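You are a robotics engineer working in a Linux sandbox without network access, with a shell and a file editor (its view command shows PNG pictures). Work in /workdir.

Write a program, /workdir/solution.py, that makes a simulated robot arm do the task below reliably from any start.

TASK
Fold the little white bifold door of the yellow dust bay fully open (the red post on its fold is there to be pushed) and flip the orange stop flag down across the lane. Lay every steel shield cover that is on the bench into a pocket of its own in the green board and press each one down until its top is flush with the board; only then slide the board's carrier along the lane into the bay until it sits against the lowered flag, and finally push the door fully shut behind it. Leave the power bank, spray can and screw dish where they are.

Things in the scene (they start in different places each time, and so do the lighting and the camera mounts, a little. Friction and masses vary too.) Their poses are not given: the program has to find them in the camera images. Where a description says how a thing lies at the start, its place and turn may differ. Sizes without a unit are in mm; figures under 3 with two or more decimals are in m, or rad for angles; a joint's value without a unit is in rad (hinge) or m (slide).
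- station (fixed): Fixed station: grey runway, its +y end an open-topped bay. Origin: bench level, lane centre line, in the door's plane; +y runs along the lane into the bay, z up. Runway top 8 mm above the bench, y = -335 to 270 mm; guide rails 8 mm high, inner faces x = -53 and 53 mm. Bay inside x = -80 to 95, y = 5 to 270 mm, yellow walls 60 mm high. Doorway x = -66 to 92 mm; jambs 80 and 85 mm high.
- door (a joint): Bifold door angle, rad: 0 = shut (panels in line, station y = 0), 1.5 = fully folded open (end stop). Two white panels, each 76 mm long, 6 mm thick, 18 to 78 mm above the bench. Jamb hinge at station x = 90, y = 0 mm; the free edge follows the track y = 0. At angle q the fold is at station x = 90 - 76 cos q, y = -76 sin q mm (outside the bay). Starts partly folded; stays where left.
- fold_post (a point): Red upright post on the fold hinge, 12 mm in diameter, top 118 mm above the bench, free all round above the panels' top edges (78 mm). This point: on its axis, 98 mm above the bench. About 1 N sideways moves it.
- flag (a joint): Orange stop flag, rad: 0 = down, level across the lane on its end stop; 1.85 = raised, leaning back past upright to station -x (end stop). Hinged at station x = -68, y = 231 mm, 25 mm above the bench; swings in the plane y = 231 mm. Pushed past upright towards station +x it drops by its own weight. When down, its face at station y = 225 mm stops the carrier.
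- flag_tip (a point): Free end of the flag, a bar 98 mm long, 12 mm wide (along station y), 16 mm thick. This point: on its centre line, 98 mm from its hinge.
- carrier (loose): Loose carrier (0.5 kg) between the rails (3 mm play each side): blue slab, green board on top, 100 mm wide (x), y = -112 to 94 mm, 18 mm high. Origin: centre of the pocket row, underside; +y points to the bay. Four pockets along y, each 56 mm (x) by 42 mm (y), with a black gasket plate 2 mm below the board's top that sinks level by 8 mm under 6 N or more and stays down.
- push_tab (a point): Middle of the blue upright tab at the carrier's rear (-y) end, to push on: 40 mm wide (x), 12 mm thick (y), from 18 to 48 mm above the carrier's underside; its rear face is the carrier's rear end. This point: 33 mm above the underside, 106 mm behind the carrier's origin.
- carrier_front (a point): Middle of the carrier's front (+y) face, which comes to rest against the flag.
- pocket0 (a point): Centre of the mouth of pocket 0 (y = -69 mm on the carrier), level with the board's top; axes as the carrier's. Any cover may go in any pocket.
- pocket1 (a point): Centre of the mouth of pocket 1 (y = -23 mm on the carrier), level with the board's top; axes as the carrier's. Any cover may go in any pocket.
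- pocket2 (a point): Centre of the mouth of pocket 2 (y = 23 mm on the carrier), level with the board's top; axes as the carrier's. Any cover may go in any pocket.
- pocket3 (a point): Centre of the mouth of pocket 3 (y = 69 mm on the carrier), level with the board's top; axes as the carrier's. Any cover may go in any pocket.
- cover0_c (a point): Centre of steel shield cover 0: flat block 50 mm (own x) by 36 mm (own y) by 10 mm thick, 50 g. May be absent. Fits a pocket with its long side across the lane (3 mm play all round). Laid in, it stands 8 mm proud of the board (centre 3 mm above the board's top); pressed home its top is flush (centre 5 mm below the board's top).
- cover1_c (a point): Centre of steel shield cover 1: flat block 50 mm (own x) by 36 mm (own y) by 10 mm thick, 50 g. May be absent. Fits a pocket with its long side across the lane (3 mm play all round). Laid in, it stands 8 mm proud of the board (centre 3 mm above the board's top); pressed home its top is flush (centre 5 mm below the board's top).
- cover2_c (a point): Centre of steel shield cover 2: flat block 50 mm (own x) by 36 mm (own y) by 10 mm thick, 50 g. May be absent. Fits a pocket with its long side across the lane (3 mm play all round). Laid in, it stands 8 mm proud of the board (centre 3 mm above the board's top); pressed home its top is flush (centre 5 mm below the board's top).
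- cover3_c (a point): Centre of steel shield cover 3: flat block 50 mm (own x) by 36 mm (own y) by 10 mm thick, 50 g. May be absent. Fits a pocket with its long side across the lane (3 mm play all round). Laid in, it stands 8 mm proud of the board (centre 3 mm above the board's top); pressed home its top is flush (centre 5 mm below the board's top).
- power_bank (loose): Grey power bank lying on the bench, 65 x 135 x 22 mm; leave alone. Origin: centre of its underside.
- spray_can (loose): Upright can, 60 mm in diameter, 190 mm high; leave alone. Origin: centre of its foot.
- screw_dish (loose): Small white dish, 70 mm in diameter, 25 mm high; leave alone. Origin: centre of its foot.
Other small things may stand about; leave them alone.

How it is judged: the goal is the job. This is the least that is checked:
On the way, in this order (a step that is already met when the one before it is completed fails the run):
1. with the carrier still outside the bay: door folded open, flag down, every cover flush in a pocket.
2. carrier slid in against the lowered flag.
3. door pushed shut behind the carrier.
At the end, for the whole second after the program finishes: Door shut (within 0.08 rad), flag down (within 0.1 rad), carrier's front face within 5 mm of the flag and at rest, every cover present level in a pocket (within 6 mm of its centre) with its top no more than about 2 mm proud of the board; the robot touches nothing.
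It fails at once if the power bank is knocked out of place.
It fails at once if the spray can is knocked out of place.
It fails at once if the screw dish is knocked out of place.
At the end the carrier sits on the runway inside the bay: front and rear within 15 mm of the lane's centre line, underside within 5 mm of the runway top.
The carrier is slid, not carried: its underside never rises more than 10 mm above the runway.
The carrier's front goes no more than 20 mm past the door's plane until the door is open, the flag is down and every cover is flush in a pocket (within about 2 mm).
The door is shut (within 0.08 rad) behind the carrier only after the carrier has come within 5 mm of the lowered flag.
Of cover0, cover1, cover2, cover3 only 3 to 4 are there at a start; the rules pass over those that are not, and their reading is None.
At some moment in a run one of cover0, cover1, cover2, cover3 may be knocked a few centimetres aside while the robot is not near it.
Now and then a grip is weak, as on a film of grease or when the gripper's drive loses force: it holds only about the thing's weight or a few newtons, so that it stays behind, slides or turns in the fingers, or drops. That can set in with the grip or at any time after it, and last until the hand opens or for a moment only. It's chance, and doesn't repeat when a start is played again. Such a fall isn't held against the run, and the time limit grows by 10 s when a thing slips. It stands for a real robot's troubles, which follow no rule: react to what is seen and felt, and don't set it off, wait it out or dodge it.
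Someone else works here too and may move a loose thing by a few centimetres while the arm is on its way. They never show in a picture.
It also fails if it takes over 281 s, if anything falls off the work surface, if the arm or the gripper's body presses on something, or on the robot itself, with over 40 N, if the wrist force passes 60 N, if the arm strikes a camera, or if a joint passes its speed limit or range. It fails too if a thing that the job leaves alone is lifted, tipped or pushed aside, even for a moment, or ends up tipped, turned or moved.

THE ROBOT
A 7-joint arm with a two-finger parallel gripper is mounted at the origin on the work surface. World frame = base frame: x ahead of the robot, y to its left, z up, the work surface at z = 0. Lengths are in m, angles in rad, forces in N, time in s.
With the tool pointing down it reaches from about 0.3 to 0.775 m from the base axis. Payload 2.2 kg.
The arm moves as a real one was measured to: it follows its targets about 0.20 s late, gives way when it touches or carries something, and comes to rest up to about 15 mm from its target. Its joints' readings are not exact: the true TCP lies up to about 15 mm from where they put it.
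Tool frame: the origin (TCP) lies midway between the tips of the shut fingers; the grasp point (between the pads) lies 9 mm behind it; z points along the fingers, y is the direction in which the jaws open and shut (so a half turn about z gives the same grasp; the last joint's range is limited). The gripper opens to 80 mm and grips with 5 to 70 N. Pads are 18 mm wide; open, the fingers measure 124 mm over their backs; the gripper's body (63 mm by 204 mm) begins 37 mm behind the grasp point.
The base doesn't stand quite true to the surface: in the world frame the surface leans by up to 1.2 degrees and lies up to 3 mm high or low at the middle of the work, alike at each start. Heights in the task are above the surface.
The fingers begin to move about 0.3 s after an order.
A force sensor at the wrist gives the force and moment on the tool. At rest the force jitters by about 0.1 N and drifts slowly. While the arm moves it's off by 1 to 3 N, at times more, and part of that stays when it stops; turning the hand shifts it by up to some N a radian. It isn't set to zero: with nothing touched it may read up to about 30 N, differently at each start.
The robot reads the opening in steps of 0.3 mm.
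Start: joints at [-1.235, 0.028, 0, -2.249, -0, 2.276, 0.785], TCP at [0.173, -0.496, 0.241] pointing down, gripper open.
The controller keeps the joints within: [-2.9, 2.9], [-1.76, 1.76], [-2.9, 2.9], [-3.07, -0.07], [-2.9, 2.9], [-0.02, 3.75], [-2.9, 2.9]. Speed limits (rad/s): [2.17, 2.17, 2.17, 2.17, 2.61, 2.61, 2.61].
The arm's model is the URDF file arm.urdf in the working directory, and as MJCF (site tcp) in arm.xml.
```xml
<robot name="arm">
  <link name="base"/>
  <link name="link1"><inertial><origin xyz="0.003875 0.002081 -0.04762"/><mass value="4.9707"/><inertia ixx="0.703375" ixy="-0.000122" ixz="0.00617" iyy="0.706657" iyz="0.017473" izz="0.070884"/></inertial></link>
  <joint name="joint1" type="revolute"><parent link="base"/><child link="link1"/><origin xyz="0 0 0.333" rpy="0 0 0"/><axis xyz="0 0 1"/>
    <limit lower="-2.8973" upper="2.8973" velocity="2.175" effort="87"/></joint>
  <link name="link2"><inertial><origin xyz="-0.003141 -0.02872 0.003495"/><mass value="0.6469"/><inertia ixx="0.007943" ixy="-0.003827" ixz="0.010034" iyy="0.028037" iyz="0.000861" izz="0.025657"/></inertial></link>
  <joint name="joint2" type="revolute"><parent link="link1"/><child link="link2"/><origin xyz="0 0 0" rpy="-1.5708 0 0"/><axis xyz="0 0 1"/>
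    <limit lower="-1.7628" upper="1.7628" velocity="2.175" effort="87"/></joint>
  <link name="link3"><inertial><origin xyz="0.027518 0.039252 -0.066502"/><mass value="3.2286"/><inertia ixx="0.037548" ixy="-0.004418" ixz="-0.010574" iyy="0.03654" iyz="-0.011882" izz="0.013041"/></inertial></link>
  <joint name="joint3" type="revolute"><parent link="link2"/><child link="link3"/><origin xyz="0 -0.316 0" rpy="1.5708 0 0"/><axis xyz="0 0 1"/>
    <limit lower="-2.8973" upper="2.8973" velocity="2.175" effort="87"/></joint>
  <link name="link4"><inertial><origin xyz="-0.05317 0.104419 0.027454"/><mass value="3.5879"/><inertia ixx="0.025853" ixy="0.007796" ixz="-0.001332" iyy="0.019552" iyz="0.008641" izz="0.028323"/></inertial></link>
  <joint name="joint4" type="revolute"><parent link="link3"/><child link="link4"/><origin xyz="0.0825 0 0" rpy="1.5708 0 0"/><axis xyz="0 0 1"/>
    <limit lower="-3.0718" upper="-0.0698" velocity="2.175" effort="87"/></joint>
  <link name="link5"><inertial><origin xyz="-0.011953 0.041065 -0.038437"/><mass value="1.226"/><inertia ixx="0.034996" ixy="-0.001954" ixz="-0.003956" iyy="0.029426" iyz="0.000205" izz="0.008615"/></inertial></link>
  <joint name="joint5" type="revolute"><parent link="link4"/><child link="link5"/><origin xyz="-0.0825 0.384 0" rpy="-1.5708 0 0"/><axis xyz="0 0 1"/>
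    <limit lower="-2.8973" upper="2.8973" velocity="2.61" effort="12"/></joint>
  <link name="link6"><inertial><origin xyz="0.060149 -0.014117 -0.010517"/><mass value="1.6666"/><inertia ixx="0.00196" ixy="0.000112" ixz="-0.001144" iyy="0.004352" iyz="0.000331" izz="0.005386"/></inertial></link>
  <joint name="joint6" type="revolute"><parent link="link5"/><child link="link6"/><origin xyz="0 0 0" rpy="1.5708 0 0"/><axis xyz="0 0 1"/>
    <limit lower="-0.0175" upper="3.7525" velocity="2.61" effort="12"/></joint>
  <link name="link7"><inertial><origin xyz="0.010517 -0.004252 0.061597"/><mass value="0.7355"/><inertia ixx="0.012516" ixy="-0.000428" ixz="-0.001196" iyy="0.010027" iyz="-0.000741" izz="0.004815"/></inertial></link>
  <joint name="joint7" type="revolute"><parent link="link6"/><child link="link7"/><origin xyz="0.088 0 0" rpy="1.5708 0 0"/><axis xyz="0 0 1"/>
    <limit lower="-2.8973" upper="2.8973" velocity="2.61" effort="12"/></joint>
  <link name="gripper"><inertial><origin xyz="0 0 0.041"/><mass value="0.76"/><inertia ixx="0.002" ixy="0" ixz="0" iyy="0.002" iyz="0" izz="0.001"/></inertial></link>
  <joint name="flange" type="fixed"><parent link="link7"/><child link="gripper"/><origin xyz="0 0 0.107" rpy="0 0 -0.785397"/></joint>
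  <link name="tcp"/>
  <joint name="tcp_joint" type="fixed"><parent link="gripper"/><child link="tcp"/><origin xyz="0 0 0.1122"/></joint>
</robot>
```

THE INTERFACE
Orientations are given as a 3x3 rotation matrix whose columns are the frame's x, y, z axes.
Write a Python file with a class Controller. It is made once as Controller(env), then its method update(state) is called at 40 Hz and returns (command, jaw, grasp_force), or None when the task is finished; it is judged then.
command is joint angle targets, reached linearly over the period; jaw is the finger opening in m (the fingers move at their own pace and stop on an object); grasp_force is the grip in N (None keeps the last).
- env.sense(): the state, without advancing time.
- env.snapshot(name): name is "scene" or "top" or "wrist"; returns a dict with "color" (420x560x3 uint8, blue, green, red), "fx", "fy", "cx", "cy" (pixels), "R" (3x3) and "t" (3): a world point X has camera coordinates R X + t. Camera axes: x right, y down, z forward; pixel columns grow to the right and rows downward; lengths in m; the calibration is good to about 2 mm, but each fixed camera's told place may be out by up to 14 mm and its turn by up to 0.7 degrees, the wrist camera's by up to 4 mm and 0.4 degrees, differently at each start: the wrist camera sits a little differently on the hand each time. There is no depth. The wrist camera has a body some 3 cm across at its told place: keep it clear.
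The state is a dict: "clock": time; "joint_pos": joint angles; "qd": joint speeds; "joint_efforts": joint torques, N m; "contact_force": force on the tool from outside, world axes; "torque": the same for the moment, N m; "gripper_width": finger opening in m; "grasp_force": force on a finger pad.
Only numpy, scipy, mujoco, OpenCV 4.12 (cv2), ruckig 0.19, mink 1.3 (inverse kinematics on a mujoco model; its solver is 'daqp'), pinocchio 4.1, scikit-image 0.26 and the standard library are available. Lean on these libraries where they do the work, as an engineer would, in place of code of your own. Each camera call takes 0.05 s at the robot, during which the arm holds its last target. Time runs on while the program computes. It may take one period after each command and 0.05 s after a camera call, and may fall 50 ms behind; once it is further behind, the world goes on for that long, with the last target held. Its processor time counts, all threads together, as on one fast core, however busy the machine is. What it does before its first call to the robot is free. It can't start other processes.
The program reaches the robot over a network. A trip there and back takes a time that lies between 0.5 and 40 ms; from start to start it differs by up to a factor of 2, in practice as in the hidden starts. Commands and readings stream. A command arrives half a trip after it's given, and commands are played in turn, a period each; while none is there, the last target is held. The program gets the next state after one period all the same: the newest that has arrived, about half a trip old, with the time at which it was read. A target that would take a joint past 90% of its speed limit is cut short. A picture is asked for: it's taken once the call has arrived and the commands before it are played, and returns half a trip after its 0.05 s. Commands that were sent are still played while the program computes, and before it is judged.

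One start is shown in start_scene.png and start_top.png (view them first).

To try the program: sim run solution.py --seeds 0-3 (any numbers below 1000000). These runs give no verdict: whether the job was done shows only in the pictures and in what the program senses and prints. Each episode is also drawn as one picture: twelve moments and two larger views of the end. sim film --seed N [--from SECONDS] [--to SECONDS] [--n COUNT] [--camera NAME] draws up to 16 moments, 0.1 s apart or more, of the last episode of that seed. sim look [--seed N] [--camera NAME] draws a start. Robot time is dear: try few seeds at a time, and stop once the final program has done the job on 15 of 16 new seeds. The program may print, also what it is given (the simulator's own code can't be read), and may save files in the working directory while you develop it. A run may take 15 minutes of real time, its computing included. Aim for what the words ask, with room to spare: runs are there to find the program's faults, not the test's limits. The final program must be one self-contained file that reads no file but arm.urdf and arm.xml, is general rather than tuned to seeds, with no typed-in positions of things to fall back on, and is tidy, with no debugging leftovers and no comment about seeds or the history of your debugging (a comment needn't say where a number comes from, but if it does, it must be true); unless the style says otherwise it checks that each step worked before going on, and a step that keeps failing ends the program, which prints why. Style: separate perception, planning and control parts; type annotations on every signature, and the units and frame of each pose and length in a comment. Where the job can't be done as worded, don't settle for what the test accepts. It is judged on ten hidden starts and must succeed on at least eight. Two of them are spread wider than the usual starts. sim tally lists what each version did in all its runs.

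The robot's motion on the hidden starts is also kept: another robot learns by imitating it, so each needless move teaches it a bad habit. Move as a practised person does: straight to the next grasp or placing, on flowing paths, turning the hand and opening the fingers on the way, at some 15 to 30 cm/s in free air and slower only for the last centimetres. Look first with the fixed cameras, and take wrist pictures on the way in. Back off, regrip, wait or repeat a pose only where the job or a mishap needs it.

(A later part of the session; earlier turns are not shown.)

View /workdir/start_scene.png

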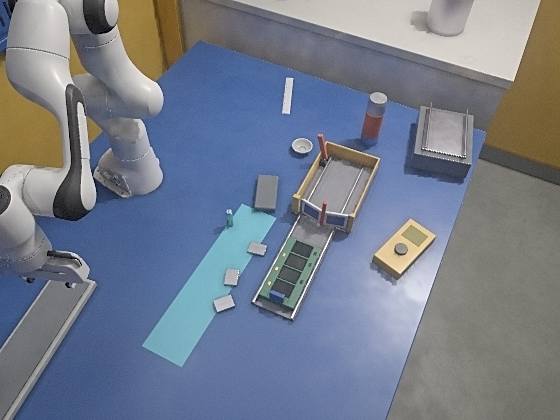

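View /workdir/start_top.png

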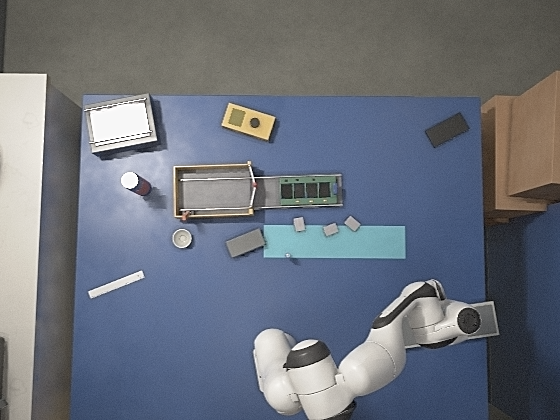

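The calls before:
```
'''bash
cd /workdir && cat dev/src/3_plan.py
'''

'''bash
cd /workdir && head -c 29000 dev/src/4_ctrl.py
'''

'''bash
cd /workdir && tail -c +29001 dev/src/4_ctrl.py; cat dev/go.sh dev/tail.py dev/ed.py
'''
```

```text
# ======================================================================================
# Planning
# ======================================================================================
# The hand's path is planned in coordinates (x, y, z, yaw, lean about x, lean about y), world
# frame, in which yaw is not wrapped but follows the last joint through its range.

WRIST_ZERO, WRIST_RANGE = np.pi / 4, 2.72  # last joint: with the tool's x pointing outwards; usable range
TRAVEL_SPEED, LIFT_SPEED = 0.25, 0.17
TURN_RADIUS = 0.19  # a turn of the hand takes as long as a move along an arc of this radius
ACCELERATION, JERK = 0.9, 6.0
TIP_LIFT = 0.0015  # of the fingertips over a cover's underside while they hold it
HOVER = 0.055  # height over a grasp from which the hand goes straight down


def to_pose(coords: Array) -> Pose:
    return rigid(coords[:3], (coords[4], coords[5], 0)) @ planar(0, 0, 0, coords[3]) @ POINTING_DOWN


def to_coords(pose: Pose) -> Array:
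    """Path coordinates of a tool pose (world frame)."""
    axis = np.cross((0, 0, -1), pose[:3, 2])
    lean = axis / np.sinc(tilt_of(pose) / np.pi)
    neutral = np.arctan2(pose[1, 3], pose[0, 3]) + WRIST_ZERO
    return np.array([*pose[:3, 3], neutral + wrap(yaw_of(rigid(rotvec=-lean) @ pose) - neutral), *lean[:2]])


def reachable(coords: Array) -> bool:
    return (abs(np.arctan2(coords[1], coords[0]) + WRIST_ZERO - coords[3]) < WRIST_RANGE
            and 0.24 < norm(coords[:2]) < 0.8)


def raised(coords: Array, height: float) -> Array:
    return coords + (0, 0, height, 0, 0, 0)


def hand_at(scene: Scene, place: Sequence[float], yaw: float, pitch: float = 0.0) -> Array:
    """Path coordinates for a place and yaw in the station frame, turned as far as the wrist allows.

    A positive pitch leans the hand towards the wrist camera's side.
    """
    x, y, _ = apply(scene.station, place)
    yaw = max(yaw, np.arctan2(y, x) + WRIST_ZERO - WRIST_RANGE - yaw_of(scene.station))
    return to_coords(scene.station @ planar(*place, yaw) @ rigid(rotvec=(0, pitch, 0)) @ POINTING_DOWN)


@dataclass
class Stroke:
    """A jerk-limited movement from rest to rest. Strokes add up, so overlapping ones flow together."""
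    curve: Callable[[float], Array]  # change of the path coordinates over the share 0..1 of the way
    length: float
    speed: float
    start: float = 0.0

    def __post_init__(self) -> None:
        request, self.profile = ruckig.InputParameter(1), ruckig.Trajectory(1)
        self.length = max(self.length, 1e-5)
        request.target_position = [self.length]
        request.max_velocity, request.max_acceleration, request.max_jerk = [self.speed], [ACCELERATION], [JERK]
        ruckig.Ruckig(1).calculate(request, self.profile)

    @staticmethod
    def straight(change: Array, speed: float, start: float = 0.0) -> Stroke:
        return Stroke(lambda share: share * change, max(norm(change[:3]), TURN_RADIUS * norm(change[3:])), speed, start)

    @property
    def end(self) -> float:
        return self.start + self.profile.duration

    def at(self, time: float) -> Array:
        return self.curve(self.profile.at_time(min(max(time - self.start, 0.0), self.profile.duration))[0][0] / self.length)


class Path:
    """The hand's reference: a resting place plus the strokes under way."""

    def __init__(self, coords: Array) -> None:
        self.origin, self.time, self.braking = coords, 0.0, False
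        self.strokes: list[Stroke] = []
        self.pace = 1.0

    def at(self, time: float, extra: Sequence[Stroke] = ()) -> Array:
        return self.origin + sum(stroke.at(time) for stroke in (*self.strokes, *extra))

    @property
    def now(self) -> Array:
        return self.at(self.time)

    @property
    def goal(self) -> Array:
        return self.at(np.inf)

    @property
    def remaining(self) -> float:
        return max((stroke.end - self.time for stroke in self.strokes), default=0.0)

    def move(self, goal: Array, speed: float) -> None:
        self.strokes.append(Stroke.straight(goal - self.goal, speed, self.time))

    def stop(self) -> None:
        """Stay here at once; only for slow motion."""
        self.origin, self.strokes, self.pace, self.braking = self.now, [], 1.0, False

    def advance(self, step: float) -> None:
        if self.braking:
            self.pace = max(0.0, self.pace - step / 0.25)
        self.time += step * self.pace
        self.origin = self.origin + sum(stroke.curve(1.0) for stroke in self.strokes if stroke.end <= self.time)
        self.strokes = [stroke for stroke in self.strokes if stroke.end > self.time]
        if self.pace == 0 or not self.strokes:
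            self.stop()


def rim_points(corners: Array, spacing: float) -> Array:
    return np.vstack([corners, *(along(a, b, spacing) for a, b in zip(corners, np.roll(corners, -1, axis=0)))])


class Hand:
    """Points on the underside of the hand, tool frame. Body and camera are grown by a safety margin."""

    BODY = np.vstack([rim_points(rectangle(BODY_HALF[0] + 0.004, BODY_HALF[1] + 0.004, BODY_Z + 0.003), 0.014),
                      *(along(np.array([x, -0.1, BODY_Z + 0.003]), np.array([x, 0.1, BODY_Z + 0.003]), 0.016)
                        for x in (-0.012, 0.012))])
    FINGER = np.vstack([rim_points(rectangle(PAD_HALF_X, TIP_THICKNESS / 2, y=TIP_THICKNESS / 2), 0.008),
                        rectangle(0.011, 0.006, -0.026, y=0.016)])
    HELD = rim_points(rectangle(0.025, 0.018, -COVER_THICKNESS), 0.012)

    def __init__(self, camera: Array) -> None:
        """`camera` is the wrist camera's place, tool frame."""
        self.rigid_part = np.vstack([self.BODY, camera + rim_points(rectangle(0.02, 0.02, 0.02), 0.02),
                                     camera + (0, 0, 0.02)])

    def points(self, opening: float, held: Pose | None = None) -> Array:
        finger = self.FINGER + (0, opening / 2, 0)
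        cover = np.empty((0, 3)) if held is None else apply(held, self.HELD)
        return np.vstack([self.rigid_part, finger, finger * (1, -1, 1), cover])


class Obstacles:
    """Boxes (station frame) taken as upright prisms on the bench."""

    def __init__(self, boxes: Sequence[Box]) -> None:
        rows = []
        for box in boxes:
            yaw, corners = yaw_of(box.pose), box.corners()
            aligned = apply(planar(0, 0, 0, -yaw), corners)
            low, high = aligned.min(axis=0), aligned.max(axis=0)
            rows.append((np.cos(yaw), np.sin(yaw), *((high + low) / 2)[:2], *((high - low) / 2)[:2], high[2]))
        self.prisms = np.array(rows, np.float32).T[..., None]

    def clearance(self, points: Array) -> float:
        """Least distance from points (station frame) to any obstacle; negative inside one."""
        cos, sin, centre_x, centre_y, half_x, half_y, top = self.prisms
        x, y, z = points.T.astype(np.float32)
        beside = np.maximum(np.abs(cos * x + sin * y - centre_x) - half_x, np.abs(cos * y - sin * x - centre_y) - half_y)
        return float(np.maximum(beside, z - top).min())


def plan_route(path: Path, goal: Array, scene: Scene, obstacles: Obstacles, points: Array) -> list[Stroke]:
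    """Strokes that take the hand (`points`, tool frame) to `goal` in the lowest arc that is clear."""
    to_station, start, here = inverse(scene.station), path.goal, path.now

    def clearance(coords: Array) -> float:
        return obstacles.clearance(apply(to_station @ to_pose(coords), points))

    def is_clear(strokes: Sequence[Stroke], margin: float = 0.012) -> bool:
        end = max(stroke.end for stroke in (*path.strokes, *strokes))
        for time in np.linspace(path.time, end, 2 + int((end - path.time) / 0.07))[1:-1]:
            coords = path.at(time, strokes)
            wanted = min(margin, *(room - 0.002 + 0.2 * norm(coords[:2] - place[:2]) for place, room in ends))
            if clearance(coords) < wanted:
                return False
        return True

    def arc(height: float, overlap: float) -> list[Stroke]:
        up = Stroke.straight(raised(np.zeros(6), height - start[2]), LIFT_SPEED, path.time)
        down = Stroke.straight(raised(np.zeros(6), goal[2] - height), LIFT_SPEED)
        across = Stroke.straight((goal - start) * (1, 1, 0, 1, 1, 1), TRAVEL_SPEED)
        across.start = up.start + (1 - overlap) * up.profile.duration
        down.start = max(across.end - overlap * down.profile.duration, up.end - 0.15)
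        return [up, across, down]

    ends = [(place, clearance(place)) for place in (here, goal)]
    direct = Stroke.straight(goal - start, TRAVEL_SPEED, path.time)
    if direct.length < 0.04 and (path.strokes or direct.length < 0.008):
        gentle = replace(direct, speed=max(0.03, 1.5 * direct.length / max(path.remaining, 0.3)))
        if direct.length < 0.008 or is_clear([gentle], 0.002):
            return [gentle]
    if apply(to_station, start[:3])[2] > 0.02 and is_clear([direct]):
        return [direct]
    base = max(start[2], goal[2])
    for rise, overlap in ((0, 0.75), (0.015, 0.75), (0, 0.45), (0.03, 0.7), (0.015, 0.45), (0.05, 0.7), (0.03, 0.45),
                          (0.075, 0.65), (0.05, 0.4), (0.1, 0.6), (0.075, 0.35), (0.1, 0.3)):
        if is_clear(strokes := arc(base + rise, overlap)):
            return strokes
    return arc(max(base, scene.station[2, 3] + POST_TOP + 0.03), 0.15)


@dataclass(frozen=True)
class Grasp:
    cover: Cover
    coords: Array  # of the hand on the cover
    held: Pose  # the cover, tool frame
    width: float  # of the cover between the pads
    opening: float  # of the jaws on the way down
    cost: float


@dataclass(frozen=True)
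class Placing:
    pocket: int
    turn: float  # of the cover in the pocket: 0 or pi
    cost: float


def lay_in_coords(scene: Scene, pocket: int, turn: float, held: Pose) -> Array:
    """Where the hand lets go of a `held` cover (tool frame): on the gasket, or with the fingertips over the board."""
    tool = scene.pocket(pocket, LAID_HEIGHT) @ planar(0, 0, 0, turn) @ inverse(held)
    tips = apply(inverse(scene.pocket(pocket)) @ tool, [(x, 0, 0) for x in (-0.006, 0.006)])
    return raised(to_coords(scene.station @ tool), max(0.0, 0.0005 - tips[:, 2].min()))


def plan_placing(scene: Scene, hand: Hand, obstacles: Obstacles, held: Pose, width: float, yaw: float,
                 carrying: bool = False) -> Placing | None:
    """The best empty pocket for a `held` cover (tool frame); `yaw` is the hand's before it goes there.

    The end pockets are used first, as only the middle ones leave room for the jaws along the lane.
    """
    points = hand.points(width + 0.008)
    points = points[points[:, 2] < -0.01]
    looking_at_bay = yaw_of(scene.station) - np.pi / 2
    order = (3, 0, 2, 1) if scene.covers_accounted() + carrying > MIN_COVERS else (3, 2, 1, 0)
    options = []
    for (rank, pocket), turn in itertools.product(enumerate(order), (0.0, np.pi)):
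        if scene.pockets[pocket] is Pocket.EMPTY:
            coords = lay_in_coords(scene, pocket, turn, held)
            room = obstacles.clearance(apply(inverse(scene.station) @ to_pose(coords), points))
            if reachable(coords) and room > 0.003:
                turning = abs(coords[3] - yaw) + 1.2 * abs(coords[3] - looking_at_bay)
                options.append(Placing(pocket, turn, turning + 0.03 * rank + 100 * max(0.0, 0.008 - room)))
    return min(options, key=lambda placing: placing.cost, default=None)


def plan_grasp(scene: Scene, hand: Hand, cover: Cover, yaw: float, committed: bool = False) -> Grasp | None:
    """The best way to take a cover that also gets it into a pocket; `yaw` is the hand's beforehand.

    A hand that is `committed` is already turning to that yaw and keeps to it if it can.
    """
    obstacles = Obstacles(scene.obstacles(without=cover))
    middle = apply(cover.pose, (0, 0, -COVER_THICKNESS / 2))
    underside = middle[2] - COVER_THICKNESS / 2
    options = []
    for quarter in range(4):
        width, length = COVER_SIZE if quarter % 2 else COVER_SIZE[::-1]
        level = planar(*middle[:2], underside + TIP_LIFT, yaw_of(cover.pose) + quarter * np.pi / 2) @ POINTING_DOWN
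        coords = to_coords(scene.station @ level)
        placing = reachable(coords) and plan_placing(scene, hand, obstacles, inverse(level) @ cover.pose, width, coords[3])
        if not placing:
            continue
        slope = abs(level[:3, 1] @ cover.pose[:3, 2])
        for slide, gap, lift in itertools.product((0, -0.25, 0.25), (0.008, 0.004), (0, 0.004)):
            tool = level @ rigid((slide * length, 0, -lift))
            points = apply(tool, hand.points(width + 2 * gap))
            room = obstacles.clearance(points + (0, 0, 0.003))
            if room > 0.002:
                cost = ((1 + 4 * committed) * abs(coords[3] - yaw) + placing.cost + 5 * slope + 3 * abs(slide) + 0.5 * (gap < 0.008) + 2 * (width < length)
                        + 400 * lift + 400 * max(0.0, 0.006 - room) + 250 * max(0.0, 0.012 - room))
                options.append(Grasp(cover, to_coords(scene.station @ tool), inverse(tool) @ cover.pose, width,
                                     width + 2 * gap, cost))
                if room > 0.012 and slide == 0:
                    break
    return min(options, key=lambda grasp: grasp.cost, default=None)


def plan_drag(scene: Scene, hand: Hand, cover: Cover, yaw: float) -> tuple[Array, Array] | None:
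    """Start and end of a stroke with the shut fingers on a hemmed-in cover that brings it into the open."""
    obstacles = Obstacles(scene.obstacles(without=cover))
    points, rim = hand.points(0.0), apply(cover.pose, Hand.HELD)
    stances = []
    for turn in np.arange(0, 2 * np.pi, np.pi / 8):
        tool = planar(*cover.pose[:3, 3], turn) @ POINTING_DOWN
        coords, room = to_coords(scene.station @ tool), obstacles.clearance(apply(tool, points))
        if reachable(coords) and room > 0.002:
            stances.append((abs(coords[3] - yaw) - 200 * min(room, 0.012), tool))
    if not stances:
        return None
    tool = min(stances, key=lambda stance: stance[0])[1]
    swept = np.vstack([apply(tool, points), rim + (0, 0, 0.002)])
    floor = min(0.004, obstacles.clearance(swept) - 0.0005)
    for distance, heading in itertools.product((0.035, 0.06, 0.09), np.arange(0, 2 * np.pi, np.pi / 4)):
        shift = distance * np.array([np.cos(heading), np.sin(heading), 0])
        if all(obstacles.clearance(swept + share * shift) > floor for share in np.linspace(0.15, 1, 6)):
            moved = Cover(rigid(shift) @ cover.pose)
            others = [other for other in scene.loose if other is not cover]
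            if plan_grasp(replace(scene, loose=others), hand, moved, yaw) is not None:
                return to_coords(scene.station @ tool), to_coords(scene.station @ rigid(shift) @ tool)
    return None


def flag_coords(scene: Scene, x: float) -> Array:
    """The shut fingers at the height of the raised flag's end, at station x; the hand leans away from the bay's end."""
    return hand_at(scene, (x, FLAG_HINGE[1], 0.101), -np.pi / 2, pitch=0.2)


def door_coords(scene: Scene, door: float, sense: int) -> Array:
    """The side of the shut fingers against the post at a door angle; `sense` is 1 to open, -1 to shut."""
    heading = np.array([np.sin(door), -np.cos(door)])
    place = post_xy(door) - sense * (POST_RADIUS + PAD_HALF_X) * heading
    return hand_at(scene, (*place, 0.093), door - np.pi / 2)


def tab_coords(scene: Scene, rear_y: float) -> Array:
    """The back of the shut fingers against the tab, with the carrier's rear end at station y `rear_y`.

    The hand leans so that the wrist camera passes the open door's post.
    """
    return hand_at(scene, (0, rear_y - TIP_THICKNESS, 0.039), 0.0, pitch=-0.25)
```

```text
# ======================================================================================
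# Control
# ======================================================================================

PERIOD = 0.025
GRIP_FORCE, PRESS_FORCE = 25.0, 12.0
JAW_DELAY = 0.3
DOWN = np.array([0.0, 0.0, -1.0])  # world frame


class Arm:
    """Makes the compliant arm follow the path, by feeding its damping, inertia and friction forward.

    The gains describe the arm's own joint and Cartesian impedance and were fitted to its motion.
    """

    JOINT_STIFFNESS = np.diag([40, 30, 50, 25, 35, 25, 10.0])
    JOINT_DAMPING = np.diag([5.7, 7.5, 6.6, 5.9, 3.6, 2.6, 1.3])
    HAND_STIFFNESS = np.diag([400, 400, 400, 15, 15, 15.0])
    HAND_DAMPING = np.diag([37, 37, 37, 2, 2, 2.0])
    FRICTION = np.array([0.69, 1.0, 0.63, 0.85, 0.9, 0.61, 0.39])
    DELAY = 0.1  # from a reading until the command that answers it takes effect

    def __init__(self, state: State) -> None:
        self.model = mujoco.MjModel.from_xml_path("arm.xml")
        self.model.jnt_range[:] += (0.05, -0.05)
        self.data = mujoco.MjData(self.model)
        self.reference = mink.Configuration(self.model, state["joint_pos"])
        self.reach = mink.FrameTask("tcp", "site", position_cost=1.0, orientation_cost=0.5)
        self.posture = mink.PostureTask(self.model, cost=np.array([0, 0, 0.01, 0, 0, 0, 0]), gain=0.05)
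        self.posture.set_target(np.zeros(7))
        self.limits = [mink.ConfigurationLimit(self.model)]
        self.time = state["clock"] - PERIOD
        self.history = deque([(self.time, self.reference.q)], maxlen=16)
        self.velocity, self.acceleration = np.zeros(7), np.zeros(7)
        self.slip = np.zeros(7)  # share of each joint's friction that is being overcome, -1..1
        self.trim = np.zeros(7)  # integral of the joint errors
        self.force_zero = np.array(state["contact_force"])  # world frame
        self.push = np.zeros(3)  # force to put on the surroundings, world frame
        self.contact: Array | None = None  # direction (world frame) in which the hand is meant to bear on something
        self.pause = 0.0  # how long the next command will be held for a picture
        self.jaw = MAX_OPENING
        self.read(state)
        self.path = Path(to_coords(self.tool))

    def read(self, state: State) -> None:
        self.state, self.opening = state, float(state["gripper_width"])
        self.data.qpos[:] = state["joint_pos"]
        mujoco.mj_kinematics(self.model, self.data)
        self.tool: Pose = np.eye(4)  # world frame
        self.tool[:3, :3], self.tool[:3, 3] = self.data.site("tcp").xmat.reshape(3, 3), self.data.site("tcp").xpos
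        if self.contact is None:
            self.force_zero += 0.1 * (state["contact_force"] - self.force_zero).clip(-1, 1)
        self.force = state["contact_force"] - self.force_zero  # on the tool, world frame

    def skeleton(self) -> Array:
        """Points along the arm from its base to the fingertips, world frame."""
        return np.vstack([self.data.xpos, self.tool[:3, 3]])

    def update(self, state: State, elapsed: float) -> None:
        """Take in a state and move the path on by at least `elapsed`."""
        self.read(state)
        step = max(elapsed, state["clock"] - self.time)
        self.time += step
        self.path.advance(step)

    def joints_due(self) -> Array:
        """The joint angles that the reference asked for at the time of the latest reading."""
        times, angles = (np.array(column) for column in zip(*self.history))
        return np.array([np.interp(self.state["clock"] - self.DELAY, times, joint) for joint in angles.T])

    def command(self) -> Array:
        self.reach.set_target(mink.SE3.from_matrix(to_pose(self.path.now)))
        for _ in range(2):
            step = mink.solve_ik(self.reference, [self.reach, self.posture], 1.0, "daqp", 1e-7, limits=self.limits)
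            self.reference.integrate_inplace(step, 1.0)
        joints, (then, before) = self.reference.q, self.history[-1]
        elapsed = self.time - then
        self.history.append((self.time, joints))
        velocity = (joints - before) / elapsed
        self.acceleration += 0.6 * ((velocity - self.velocity) / elapsed - self.acceleration)
        self.velocity = velocity

        data, flange, tip, inertial = self.reference.data, np.zeros((6, 7)), np.zeros((6, 7)), np.zeros(7)
        mujoco.mj_crb(self.model, data)
        mujoco.mj_mulM(self.model, data, inertial, self.acceleration)
        mujoco.mj_jacBody(self.model, data, flange[:3], flange[3:], self.model.body("gripper").id)
        mujoco.mj_jacSite(self.model, data, tip[:3], tip[3:], self.model.site("tcp").id)

        # What remains after timing is taken out, and any give against a contact, is integrated away.
        error = self.joints_due() - self.state["joint_pos"]
        error -= velocity * np.clip(error @ velocity / (velocity @ velocity + 0.01), -0.03, 0.03)
        drift = error
        if self.contact is not None:
            drift = error - np.linalg.pinv(tip)[:, :3] @ self.contact * (self.contact @ tip[:3] @ error)
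        stuck = np.sign(drift) * np.clip(np.abs(drift) - 0.0004, 0, 0.0017)
        self.slip = np.clip(self.slip + PERIOD * (1500 * velocity + 5000 * stuck), -1, 1)
        self.trim = np.clip(self.trim + 2.8 * PERIOD * np.clip(drift, -0.015, 0.015), -0.06, 0.06)

        torque = ((self.JOINT_DAMPING + flange.T @ self.HAND_DAMPING @ flange) @ velocity + inertial
                  + 0.7 * self.FRICTION * self.slip + tip[:3].T @ self.push)
        offset = np.linalg.solve(self.JOINT_STIFFNESS + flange.T @ self.HAND_STIFFNESS @ flange, torque)
        lead, self.pause = self.pause / 2, 0.0
        return np.clip(joints + lead * velocity + offset + 0.6 * error + self.trim, *self.model.jnt_range.T)


class Job:
    """The steps of the task. Each checks its own outcome and raises Mishap if it is to be tried again."""

    TRIES = 3
    COVER_MISHAPS = 12

    def __init__(self, env: Any, arm: Arm) -> None:
        self.arm, self.path = arm, arm.path
        self.eyes = Eyes(env, arm.tool, arm.skeleton(), arm.opening)
        self.scene = self.eyes.scene
        self.hand = Hand(self.eyes.mount[:3, 3])
        self.total = MIN_COVERS  # covers known to exist
        self.held: Pose | None = None  # the cover in the hand, tool frame
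        self.held_width = 0.0
        self.loads = deque([0.0], maxlen=3)  # the latest wrist forces; single readings spike at a touch

    def run(self) -> Steps:
        for _ in range(self.TRIES):
            yield from self.fit_covers()
            yield from self.persist(self.open_the_way)
            if not self.scene.loose:
                break
        else:
            raise Failure("covers keep turning up loose")
        yield from self.persist(self.slide_carrier)
        yield from self.persist(self.shut_door)

    def persist(self, step: Callable[[], Steps]) -> Steps:
        for _ in range(self.TRIES):
            try:
                return (yield from step())
            except Mishap as mishap:
                reason = str(mishap)
                print(f"trying again: {reason}")
                yield from self.back_off()
        raise Failure(reason)

    # ---- Moving, feeling and looking ----

    def tick(self) -> Steps:
        """Let one period pass, watching for blows and for the loss of a held cover."""
        yield
        self.loads.append(norm(self.arm.force))
        if min(self.loads) > (9 if self.arm.contact is None else 28):
            raise Mishap("the hand ran into something")
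        if self.held is not None and self.arm.opening < self.held_width - 0.006:
            raise Mishap("the cover slipped out of the fingers")

    def wait(self, duration: float) -> Steps:
        for _ in range(round(duration / PERIOD)):
            yield from self.tick()

    def until(self, remaining: float = 0.0) -> Steps:
        """Go on until the path is within `remaining` seconds of its end."""
        while self.path.remaining > remaining:
            yield from self.tick()

    def travel(self, goal: Array, without: Cover | None = None) -> None:
        points = self.hand.points(max(self.arm.jaw, self.arm.opening), self.held)
        self.path.strokes += plan_route(self.path, goal, self.scene, Obstacles(self.scene.obstacles(without)), points)

    def feel(self, direction: Array, force: float) -> Generator[None, None, bool]:
        """Follow the slow end of the path until something resists along `direction` (world frame)."""
        self.arm.contact, readings = direction, deque([0.0], maxlen=2)
        before = -self.arm.force @ direction
        while self.path.remaining > 0:
            yield from self.tick()
            readings.append(-self.arm.force @ direction - max(before, 0.0))
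            if min(readings) > force:
                self.path.stop()
                return True
        return False

    def look(self) -> Generator[None, None, WristView]:
        self.arm.pause = 0.06
        yield from self.tick()
        return self.eyes.look(self.arm.opening, self.held)

    def height(self) -> float:
        """Of the fingertips over the bench."""
        return float(apply(inverse(self.scene.station), self.arm.tool[:3, 3])[2])

    def halt(self) -> Steps:
        """Come to rest, and give way to any force."""
        arm, path = self.arm, self.path
        path.braking, arm.push = bool(path.strokes), np.zeros(3)
        if norm(arm.force) > 6:
            path.stop()
            path.move(np.r_[arm.tool[:3, 3] + 0.002 * arm.force / norm(arm.force), path.goal[3:]], 0.1)
        while path.remaining > 0:
            yield

    def back_off(self) -> Steps:
        """Come to rest and rise clear."""
        yield from self.halt()
        self.path.move(raised(self.path.goal, max(0.01, 0.085 - self.height())), LIFT_SPEED)
        while self.path.remaining > 0:
            yield
        self.arm.contact, self.arm.force_zero = None, np.array(self.arm.state["contact_force"])

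    # ---- Covers ----

    def fit_covers(self) -> Steps:
        scene, mishaps = self.scene, 0
        while True:
            try:
                if Pocket.LAID in scene.pockets:
                    yield from self.press(scene.pockets.index(Pocket.LAID))
                elif scene.loose:
                    yield from self.transfer()
                elif scene.covers_accounted() < self.total:
                    yield from self.search()
                else:
                    return
            except Mishap as mishap:
                mishaps += 1
                if mishaps > self.COVER_MISHAPS:
                    raise Failure(f"too many mishaps with the covers, the last: {mishap}") from mishap
                print(f"trying again: {mishap}")
                yield from self.recover()

    def transfer(self) -> Steps:
        """Bring the handiest loose cover into a pocket."""
        if Pocket.EMPTY not in self.scene.pockets:
            raise Failure("a cover is left over with no pocket free")
        here = self.path.goal
        for cover in sorted(self.scene.loose, key=lambda c: norm((self.scene.station @ c.pose)[:2, 3] - here[:2])):
            grasp = plan_grasp(self.scene, self.hand, cover, here[3])
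            yield from self.tick()
            if grasp is not None:
                grasp = yield from self.approach(grasp)
                yield from self.take(grasp)
                return (yield from self.lay_in())
        yield from self.drag_free()

    def approach(self, grasp: Grasp) -> Generator[None, None, Grasp]:
        """Go over a cover, correcting the grasp from wrist pictures on the way."""
        cover, self.arm.jaw = grasp.cover, grasp.opening
        self.travel(raised(grasp.coords, HOVER))
        for remaining in (0.9, 0.4, 0.15, 0.1, 0.0):
            yield from self.until(remaining)
            self.eyes.update_covers((yield from self.look()), cover)
            if cover.seen != self.eyes.pictures:
                if remaining < 0.12:
                    break
                continue
            yield from self.tick()
            grasp = plan_grasp(self.scene, self.hand, cover, self.path.goal[3], committed=True)
            if grasp is None:
                raise Mishap("no room for the hand round the cover")
            goal, self.arm.jaw = raised(grasp.coords, HOVER), grasp.opening
            change = (goal - self.path.goal) * (1, 1, 0.3, 0.04, 0.04, 0.04)
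            self.travel(goal)
            if remaining < 0.5 and norm(change) < 0.007:
                return grasp
        if cover.seen < self.eyes.pictures:
            self.scene.loose.remove(cover)
        raise Mishap("the cover is not where it was")

    def take(self, grasp: Grasp) -> Steps:
        """Go down until the fingertips feel what the cover lies on, and grip it just above that."""
        arm, path = self.arm, self.path
        yield from self.until(0.3)
        while abs(arm.opening - grasp.opening) > 0.004:
            yield from self.tick()
        path.move(raised(grasp.coords, 0.004), 0.13)
        yield from self.until(0.15)
        path.move(raised(grasp.coords, -0.012), 0.016)
        yield from self.wait(0.2)
        touched = yield from self.feel(DOWN, 2.5)
        ground = arm.tool[2, 3] - (grasp.coords[2] - TIP_LIFT)
        if ground > 0.0065:
            raise Mishap("a finger came down on something")
        arm.jaw = 0.0
        path.move(raised(grasp.coords, ground if touched else 0.0), 0.05)
        yield from self.wait(JAW_DELAY)
        for _ in range(40):
            yield from self.tick()
            if arm.opening < grasp.width + 0.002 and (arm.state["grasp_force"] > 0.5 * GRIP_FORCE
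                                                      or arm.opening < grasp.width - 0.003):
                break
        arm.contact = None
        if abs(arm.opening - grasp.width) > 0.003:
            raise Mishap("the fingers did not close on the cover")
        lying = rigid((0, 0, ground if touched else 0.0)) @ to_pose(grasp.coords) @ grasp.held
        self.held, self.held_width = inverse(arm.tool) @ lying, grasp.width
        self.held[1, 3] = grasp.held[1, 3]
        self.total = max(self.total, self.scene.covers_accounted() - sum(c.seen < 0 for c in self.scene.loose))
        self.scene.loose.remove(grasp.cover)

    def lay_in(self) -> Steps:
        """Carry the held cover to a pocket, line it up from wrist pictures and let go of it."""
        arm, path, scene = self.arm, self.path, self.scene
        placing = plan_placing(scene, self.hand, Obstacles(scene.obstacles()), self.held, self.held_width, path.goal[3],
                               carrying=True)
        if placing is None:
            raise Mishap("no pocket can be reached with this grip")
        hover = 0.018

        def target() -> Array:
            return lay_in_coords(scene, placing.pocket, placing.turn, self.held)

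        self.travel(raised(target(), hover))
        held = cover_in_hand((yield from self.look()), self.held, just_gripped=True)
        gripped = self.held = self.held if held is None else held
        for remaining in (0.7, 0.25, 0.1, 0.0, 0.0):
            yield from self.until(remaining)
            view = yield from self.look()
            held = cover_in_hand(view, gripped, just_gripped=False)
            self.held = self.held if held is None else held
            if not view.on_board:
                continue
            change = (raised(target(), hover) - path.goal) * (1, 1, 0.3, 0.03, 0.03, 0.03)
            self.travel(raised(target(), hover))
            if remaining < 0.5 and norm(change) < 0.004:
                break
        if not view.on_board:
            raise Mishap("the board cannot be made out")
        path.move(raised(target(), 0.005), 0.04)
        yield from self.until(0.16)
        for _ in range(40):
            if norm(arm.tool[:2, 3] - target()[:2]) < 0.001:
                break
            yield from self.tick()
        path.move(target(), 0.025)
        if (yield from self.feel(DOWN, 4.0)):
            path.move(np.r_[path.goal[:2], arm.tool[2, 3], path.goal[3:]], 0.05)
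        self.held, arm.jaw = None, self.held_width + 0.008
        scene.pockets[placing.pocket] = Pocket.LAID
        for _ in range(40):
            yield from self.tick()
            if arm.opening > self.held_width + 0.002:
                break
        arm.contact = None

    def press(self, pocket: int) -> Steps:
        """See that a laid cover sits in its pocket, and press it flush with the fingertips."""
        arm, path, scene = self.arm, self.path, self.scene
        just_laid = norm(arm.tool[:3, 3] - (scene.station @ scene.pocket(pocket))[:3, 3]) < 0.02
        quarters = round((path.goal[3] - yaw_of(scene.station)) / (np.pi / 2)) if just_laid else -1

        def tips(height: float) -> Array:
            return hand_at(scene, scene.pocket(pocket, height)[:3, 3], quarters * np.pi / 2)

        arm.jaw = 0.014 if quarters % 2 else 0.002
        if just_laid:
            path.move(raised(path.goal, 0.016), 0.1)
        else:
            self.travel(tips(0.02))
        yield from self.until(0.1)
        self.check_seated((yield from self.look()), pocket)
        path.move(tips(LAID_HEIGHT + 0.002), 0.05)
        yield from self.until(0.15)
        while arm.opening > arm.jaw + 0.015:
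            yield from self.tick()
        path.move(tips(0.0), 0.025)
        while path.remaining > 0 and arm.force[2] < 2:
            yield from self.tick()
        arm.contact, firm = DOWN, 0
        for _ in range(120):
            arm.push[2] = np.clip(arm.push[2] - PERIOD * np.clip(3 * (PRESS_FORCE - arm.force[2]), -20, 20), -25, 0)
            yield from self.tick()
            proud = float(apply(inverse(scene.station @ scene.pocket(pocket)), arm.tool[:3, 3])[2])
            firm = firm + 1 if arm.force[2] > 0.8 * PRESS_FORCE and path.remaining == 0 else 0
            if firm >= 4 or proud < -0.005:
                break
        path.move(raised(path.goal, 0.012), 0.1)
        for _ in range(4):
            arm.push *= 0.4
            yield from self.tick()
        arm.push[:] = 0
        yield from self.until(0.2)
        if proud < -0.005:
            scene.pockets[pocket] = Pocket.EMPTY
            raise Mishap("the pocket is empty")
        if proud > 0.003:
            scene.pockets[pocket] = Pocket.EMPTY
            scene.loose.append(Cover(scene.pocket(pocket, proud), self.eyes.pictures))
            raise Mishap("the cover does not go down")
        scene.pockets[pocket] = Pocket.FLUSH
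        while arm.force[2] > 3 and path.remaining > 0:
            yield from self.tick()
        arm.contact = None

    def check_seated(self, view: WristView, pocket: int) -> None:
        scene = self.scene
        pose = cover_at_pocket(view, scene, pocket)
        if pose is None and not pocket_is_filled(view, scene, pocket, LAID_HEIGHT):
            scene.pockets[pocket] = Pocket.EMPTY
            raise Mishap("the cover is not in its pocket")
        if pose is not None and scene.pocket_holding(pose, 0.0039) != pocket:
            scene.pockets[pocket] = Pocket.EMPTY
            scene.loose.append(Cover(pose, self.eyes.pictures))
            raise Mishap("the cover missed its pocket")

    def drag_free(self) -> Steps:
        """Draw a cover that the hand has no room round into the open, with the fingertips on its top."""
        for cover in self.scene.loose:
            drag = plan_drag(self.scene, self.hand, cover, self.path.goal[3])
            if drag is not None:
                break
        else:
            raise Failure("the hand has no room to reach the remaining covers")
        self.arm.jaw = 0.0
        self.travel(raised(drag[0], HOVER))
        yield from self.until(0.1)
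        self.eyes.update_covers((yield from self.look()), cover)
        if cover.seen != self.eyes.pictures:
            self.scene.loose.remove(cover)
            raise Mishap("the cover is not where it was")
        if plan_grasp(self.scene, self.hand, cover, self.path.goal[3]) is not None:
            return
        drag = plan_drag(self.scene, self.hand, cover, self.path.goal[3])
        if drag is None:
            raise Mishap("no room for the hand over the cover")
        self.travel(raised(drag[0], 0.008), without=cover)
        yield from self.until(0.15)
        self.path.move(raised(drag[0], -0.015), 0.025)
        yield from self.wait(0.15)
        if not (yield from self.feel(DOWN, 3.0)):
            raise Mishap("the fingers missed the cover")
        self.path.move(self.path.goal + drag[1] - drag[0], 0.06)
        yield from self.until()
        yield from self.wait(0.15)
        self.path.move(raised(self.path.goal, 0.02), LIFT_SPEED)
        yield from self.until(0.2)
        self.arm.contact = None
        cover.pose = inverse(self.scene.station) @ rigid(drag[1][:3] - drag[0][:3]) @ self.scene.station @ cover.pose

    def recover(self) -> Steps:
        """After a mishap with a cover: empty the hand, rise and look at what lies below."""
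        arm, scene = self.arm, self.scene
        lost_at = arm.tool[:3, 3].copy()
        holding, self.held = self.held is not None and arm.opening > self.held_width - 0.006, None
        yield from self.halt()
        if holding:
            self.path.move(raised(self.path.goal, -self.height()), 0.03)
            yield from self.feel(DOWN, 4.0)
        if arm.jaw == 0 and arm.opening > 0.02:
            arm.jaw = min(arm.opening + 0.008, MAX_OPENING)
            for _ in range(round(JAW_DELAY / PERIOD) + 2):
                yield
        arm.jaw = max(arm.jaw, 0.066)
        yield from self.back_off()
        for _ in range(2):
            view = yield from self.look()
            self.eyes.update_covers(view)
            for cover in list(scene.loose):
                pocket = scene.pocket_holding(cover.pose, 0.0028)
                if pocket is not None and scene.pockets[pocket] is Pocket.EMPTY:
                    scene.loose.remove(cover)
                    scene.pockets[pocket] = Pocket.LAID
            if scene.covers_accounted() >= self.total:
                return
            self.travel(np.r_[lost_at[:2], scene.station[2, 3] + 0.17, self.path.goal[3:]])
            yield from self.until()

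    def search(self) -> Steps:
        """Look for a missing cover with the fixed cameras, with the arm out of their way."""
        self.travel(raised(flag_coords(self.scene, -0.135), 0.08))
        yield from self.until()
        for camera in Eyes.FIXED:
            self.eyes.survey(camera, self.arm.skeleton())
        if not self.scene.loose:
            raise Failure(f"only {self.scene.covers_accounted()} of {self.total} covers can be found")

    # ---- Flag, door and carrier ----

    def close_in(self, goal: Callable[[], Array], remaining: Sequence[float]) -> Steps:
        """Travel to a goal on the station with the fingers shut, locating station and door anew on the way."""
        self.arm.jaw = 0.0
        self.travel(goal())
        for time in remaining:
            yield from self.until(time)
            self.note_door((yield from self.look()))
            self.travel(goal())
        yield from self.until(0.25)
        while self.arm.opening > 0.005:
            yield from self.tick()

    def note_door(self, view: WristView) -> float | None:
        door = find_door(view, self.scene.station) if view.on_bay > 30 else None
        if door is not None:
            self.scene.door = float(np.clip(door, 0, DOOR_OPEN))
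        return door

    def open_the_way(self) -> Steps:
        """Lower the flag and open the door, and see that no cover has been overlooked."""
        if self.scene.flag > 0.2:
            yield from self.lower_flag()
            for camera in Eyes.FIXED:
                self.eyes.survey(camera, self.arm.skeleton())
                yield from self.tick()
            if self.scene.loose:
                return
        if self.scene.door < DOOR_OPEN - 0.1:
            yield from self.swing_door(1)
            door = self.note_door((yield from self.look()))
            if door is not None and door < DOOR_OPEN - 0.1:
                raise Mishap("the door is not fully open")
        flag = self.eyes.flag_from_far("top")
        if flag is None:
            flag = self.eyes.flag_from_far("scene")
        if flag is None or flag > 0.45:
            self.scene.flag = FLAG_RAISED
            raise Mishap("the flag is not down")

    def lower_flag(self) -> Steps:
        yield from self.close_in(lambda: flag_coords(self.scene, -0.136), (1.1, 0.5))
        self.path.move(flag_coords(self.scene, -0.062), 0.12)
        yield from self.until(0.1)
        self.scene.flag = 0.0

    def swing_door(self, sense: int) -> Steps:
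        """Push the post along its arc until the door is felt to meet its stop; `sense` is 1 to open, -1 to shut."""
        scene, path = self.scene, self.path
        stop = DOOR_OPEN if sense > 0 else 0.0

        def sweep(first: float, last: float, speed: float) -> None:
            frozen, origin = replace(scene), door_coords(scene, first, sense)
            path.strokes.append(Stroke(lambda share: door_coords(frozen, first + share * (last - first), sense) - origin,
                                       DOOR_PANEL * abs(last - first), speed, path.time))

        def start() -> float:
            """Short of the post; of a door that is to be opened, short of the post even if it is shut."""
            return -0.12 if sense > 0 and scene.door < 0.75 else scene.door - sense * 0.16

        yield from self.close_in(lambda: door_coords(scene, start(), sense), (0.8, 0.45))
        sweep(start(), stop - sense * 0.08, 0.09)
        yield from self.until(0.15)
        sweep(stop - sense * 0.08, stop + sense * 0.2, 0.025)
        yield from self.wait(0.1)
        heading = scene.station[:3, :3] @ (sense * np.array([np.sin(stop), -np.cos(stop), 0]))
        stopped = yield from self.feel(heading, 3.0)
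        short = (door_coords(scene, stop, sense)[:3] - self.arm.tool[:3, 3]) @ heading
        scene.door = float(np.clip(stop - sense * short / DOOR_PANEL, 0, DOOR_OPEN))
        path.move(path.goal - np.r_[0.014 * heading, 0, 0, 0], 0.1)
        yield from self.until(0.2)
        self.arm.contact = None
        if not stopped or short > 0.007:
            raise Mishap("the door did not reach its stop")

    def slide_carrier(self) -> Steps:
        """Push the carrier along the lane until it is felt to meet the flag."""
        scene, path, arm = self.scene, self.path, self.arm
        home = FLAG_FACE_Y - (BOARD_FRONT - BOARD_REAR)  # of the carrier's rear end, station y

        def rear() -> float:
            return float(apply(scene.carrier, (0, BOARD_REAR, 0))[1])

        yield from self.close_in(lambda: tab_coords(scene, rear() - 0.012), (1.0, 0.4))
        lane, start = scene.station[:3, 1], rear()
        path.move(tab_coords(scene, start + 0.004), 0.04)
        yield from self.wait(0.1)
        arm.contact = lane
        yield from self.until(0.15)
        path.move(tab_coords(scene, max(start + 0.004, home - 0.008)), 0.15)
        try:
            while path.remaining > 0.15:
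                yield from self.tick()
                if -arm.force @ lane > 18:
                    raise Mishap("the carrier sticks on its way")
            path.move(tab_coords(scene, home + 0.04), 0.03)
            yield from self.wait(0.2)
            stopped = yield from self.feel(lane, 5.0)
        finally:
            reached = apply(inverse(scene.station), arm.tool[:3, 3])[1] + TIP_THICKNESS
            scene.carrier = rigid((0, max(0.0, reached - start), 0)) @ scene.carrier
        path.move(np.r_[arm.tool[:3, 3] - 0.006 * lane, path.goal[3:]], 0.1)
        yield from self.until(0.15)
        yield from self.look()
        arm.contact = None
        if not stopped or scene.carrier_gap() > 0.005:
            raise Mishap("the carrier is not against the flag")

    def shut_door(self) -> Steps:
        yield from self.swing_door(-1)
        self.path.move(raised(self.path.goal, 0.085), LIFT_SPEED)
        yield from self.until()
        door = self.note_door((yield from self.look()))
        if door is not None and door > 0.07:
            raise Mishap("the door is not shut")


class Controller:
    def __init__(self, env: Any) -> None:
        self.env = env
        self.arm = Arm(env.sense())
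        self.steps = self.work()

    def work(self) -> Steps:
        try:
            job = Job(self.env, self.arm)
            yield
            yield from job.run()
            print("done: covers flush, carrier against the flag, door shut")
        except Failure as failure:
            print(f"stopped: {failure}")

    def update(self, state: State) -> tuple[Array, float, float] | None:
        self.arm.update(state, PERIOD)
        try:
            next(self.steps)
        except StopIteration:
            return None
        self.arm.update(self
```

```text
.env.sense(), 0.0)
        return self.arm.command(), self.arm.jaw, GRIP_FORCE
cd /workdir; mkdir -p dev/runs; cat dev/src/*.py > solution.py; cat solution.py dev/tail.py $EXTRA > dev/dbg.py
sim run dev/dbg.py --seeds $1 > dev/o.txt; python - <<'P'
import re,os
t=open('/workdir/dev/o.txt').read(); print(re.sub(r'.*LOG.*\n','',t))
for b in re.split(r'(?m)^(?=seed \d+:)',t):
    m=re.match(r'seed (\d+):.*?LOG (\S+)',b,re.S)
    if m: os.rename(m[2],f'/workdir/dev/runs/r{m[1]}.pkl')
P

import pickle as _pk, time as _tm, copy as _cp, traceback as _tb
np.set_printoptions(precision=1,suppress=True,linewidth=200)
_L={'ticks':[],'pics':[],'ev':[]}; _J={}
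def _say(*a):
    t=_J['arm'].time if 'arm' in _J else 0; _L['ev'].append((t,' '.join(map(str,a))))
_print=print
def print(*a): _say('!!',*a); _print(round(_J['arm'].time,1),*a)
def _wrapgen(name):
    f=getattr(Job,name)
    def g(self,*a,**k):
        _J['job']=self; _say('>',name,[x for x in a if isinstance(x,(int,float))],self.arm.tool[:3,3]*1000); _J['phase']=name
        return (yield from f(self,*a,**k))
    setattr(Job,name,g)
for _n in 'approach take lay_in press drag_free recover search lower_flag swing_door slide_carrier shut_door'.split(): _wrapgen(_n)
_take=Job.take
def _t(self,g):
    yield from _take(self,g); _say('  grip',round(g.width*1000),round(g.opening*1000),'ground',round((self.arm.tool[2,3]-g.coords[2])*1000,1))
Job.take=_t
_feel=Job.feel
def _f(self,d,f):
    r=yield from _feel(self,d,f); _say('feel',r,'force',self.arm.force,'station',apply(inverse(self.scene.station),self.arm.tool[:3,3])*1000,'left',(self.path.now[:3]-self.arm.tool[:3,3])*1000); return r
Job.feel=_f
def _d(T): return str(T[:3,3]*1000)+str(cv2.Rodrigues(T[:3,:3].copy())[0].ravel()*57.3)
_look=Eyes.look
def _l(self,opening,held=None):
    before=_cp.deepcopy(self.scene); loc=self.located_from; t=_tm.process_time()
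    v=_look(self,opening,held); _L['pics'][-1].update(before=before,located=loc,after=_cp.deepcopy(self.scene),opening=opening,held=held,phase=_J.get('phase'),mount=self.mount,err=self.mount_error)
    _say('look',len(_L['pics'])-1,v.on_board,v.on_bay,'carrier',_d(self.scene.station@self.scene.carrier),'rel',self.scene.carrier[:2,3]*1000,'tool',apply(inverse(self.scene.station),v.tool[:3,3])*1000,'ms',round((_tm.process_time()-t)*1000)); return v
Eyes.look=_l
_uc=Eyes.update_covers
def _u(self,v,target=None):
    _uc(self,v,target); _say('  covers',[('*' if c is target else '')+str((self.scene.station@c.pose)[:3,3]*1000)+'%.1f'%(c.pose[2,3]*1000) for c in self.scene.loose if c.seen==self.pictures],len(self.scene.loose))
Eyes.update_covers=_u
_ch=cover_in_hand
def cover_in_hand(v,e,just_gripped):
    r=_ch(v,e,just_gripped); _say('  held',e[:3,3]*1000,None if r is None else (str(r[:3,3]*1000),round(tilt_of(r)*57.3,1),round(wrap(yaw_of(r),np.pi/2)*57.3,1))); return r
_ph=Scene.pocket_holding
_cs=Job.check_seated
def _s(self,v,p):
    sc=self.scene; pose=cover_at_pocket(v,sc,p)
    _say('  seated',p,None if pose is None else _d(inverse(sc.pocket(p))@pose),[int(colour_of(v,sc.station@sc.pocket(i))[2]) for i in range(4)],[bool(pocket_is_filled(v,sc,i,0)) for i in range(4)]); return _cs(self,v,p)
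Job.check_seated=_s
_nd=Job.note_door
def _n(self,v):
    r=_nd(self,v); _say('  door',r); return r
Job.note_door=_n
_ff=Eyes.flag_from_far
def _g(self,c):
    r=_ff(self,c); _say('  flag',c,r); return r
Eyes.flag_from_far=_g
class _Env:
    def __init__(s,e): s.e=e
    def sense(s): return s.e.sense()
    def snapshot(s,n):
        c=s.e.snapshot(n); _L['pics'].append(dict(name=n,shot=c,t=_J['arm'].time)); return c
_C=Controller
class Controller(_C):
    def __init__(s,env):
        super().__init__(_Env(env)); _J['arm']=s.arm
    def update(s,st):
        try: r=super().update(st)
        except Exception: _print(_tb.format_exc()); r=None
        a=s.arm; j=_J.get('job')
        if j is not None:
            if _J.get('phase')=='press' and a.force[2]>.8*PRESS_FORCE: _J['pz']=(apply(inverse(j.scene.station@j.scene.carrier),a.tool[:3,3])-(0,0,BOARD_TOP))*1000
            elif 'pz' in _J: _say('  pressed',_J.pop('pz'))
        _L['ticks'].append((st,a.time,a.path.now,None if r is None else r[0],a.force.copy(),a.jaw,_J.get('phase')))
        if r is None:
            n='/workdir/dev/runs/%d.pkl'%_tm.time_ns(); _pk.dump(_plain(_L),open(n,'wb')); _print('LOG',n)
        return r
def _plain(x):
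    if isinstance(x,Scene): return dict(station=x.station,carrier=x.carrier,door=x.door,flag=x.flag,loose=[c.pose for c in x.loose],pockets=[p.value for p in x.pockets],by=[(b.low,b.high,b.pose) for b in x.bystanders])
    if isinstance(x,dict): return {k:_plain(v) for k,v in x.items()}
    if isinstance(x,list): return [_plain(v) for v in x]
    return x
class F:
    def __init__(s,n): s.p='/workdir/dev/src/'+n+'.py'; s.s=open(s.p).read()
    def r(s,a,b):
        assert s.s.count(a)==1,(s.s.count(a),a); s.s=s.s.replace(a,b); return s
    def between(s,a,b,new):
        i=s.s.index(a); j=s.s.index(b,i+1) if b else len(s.s); s.s=s.s[:i]+new+s.s[j:]; return s
    def w(s): open(s.p,'w').write(s.s)
```

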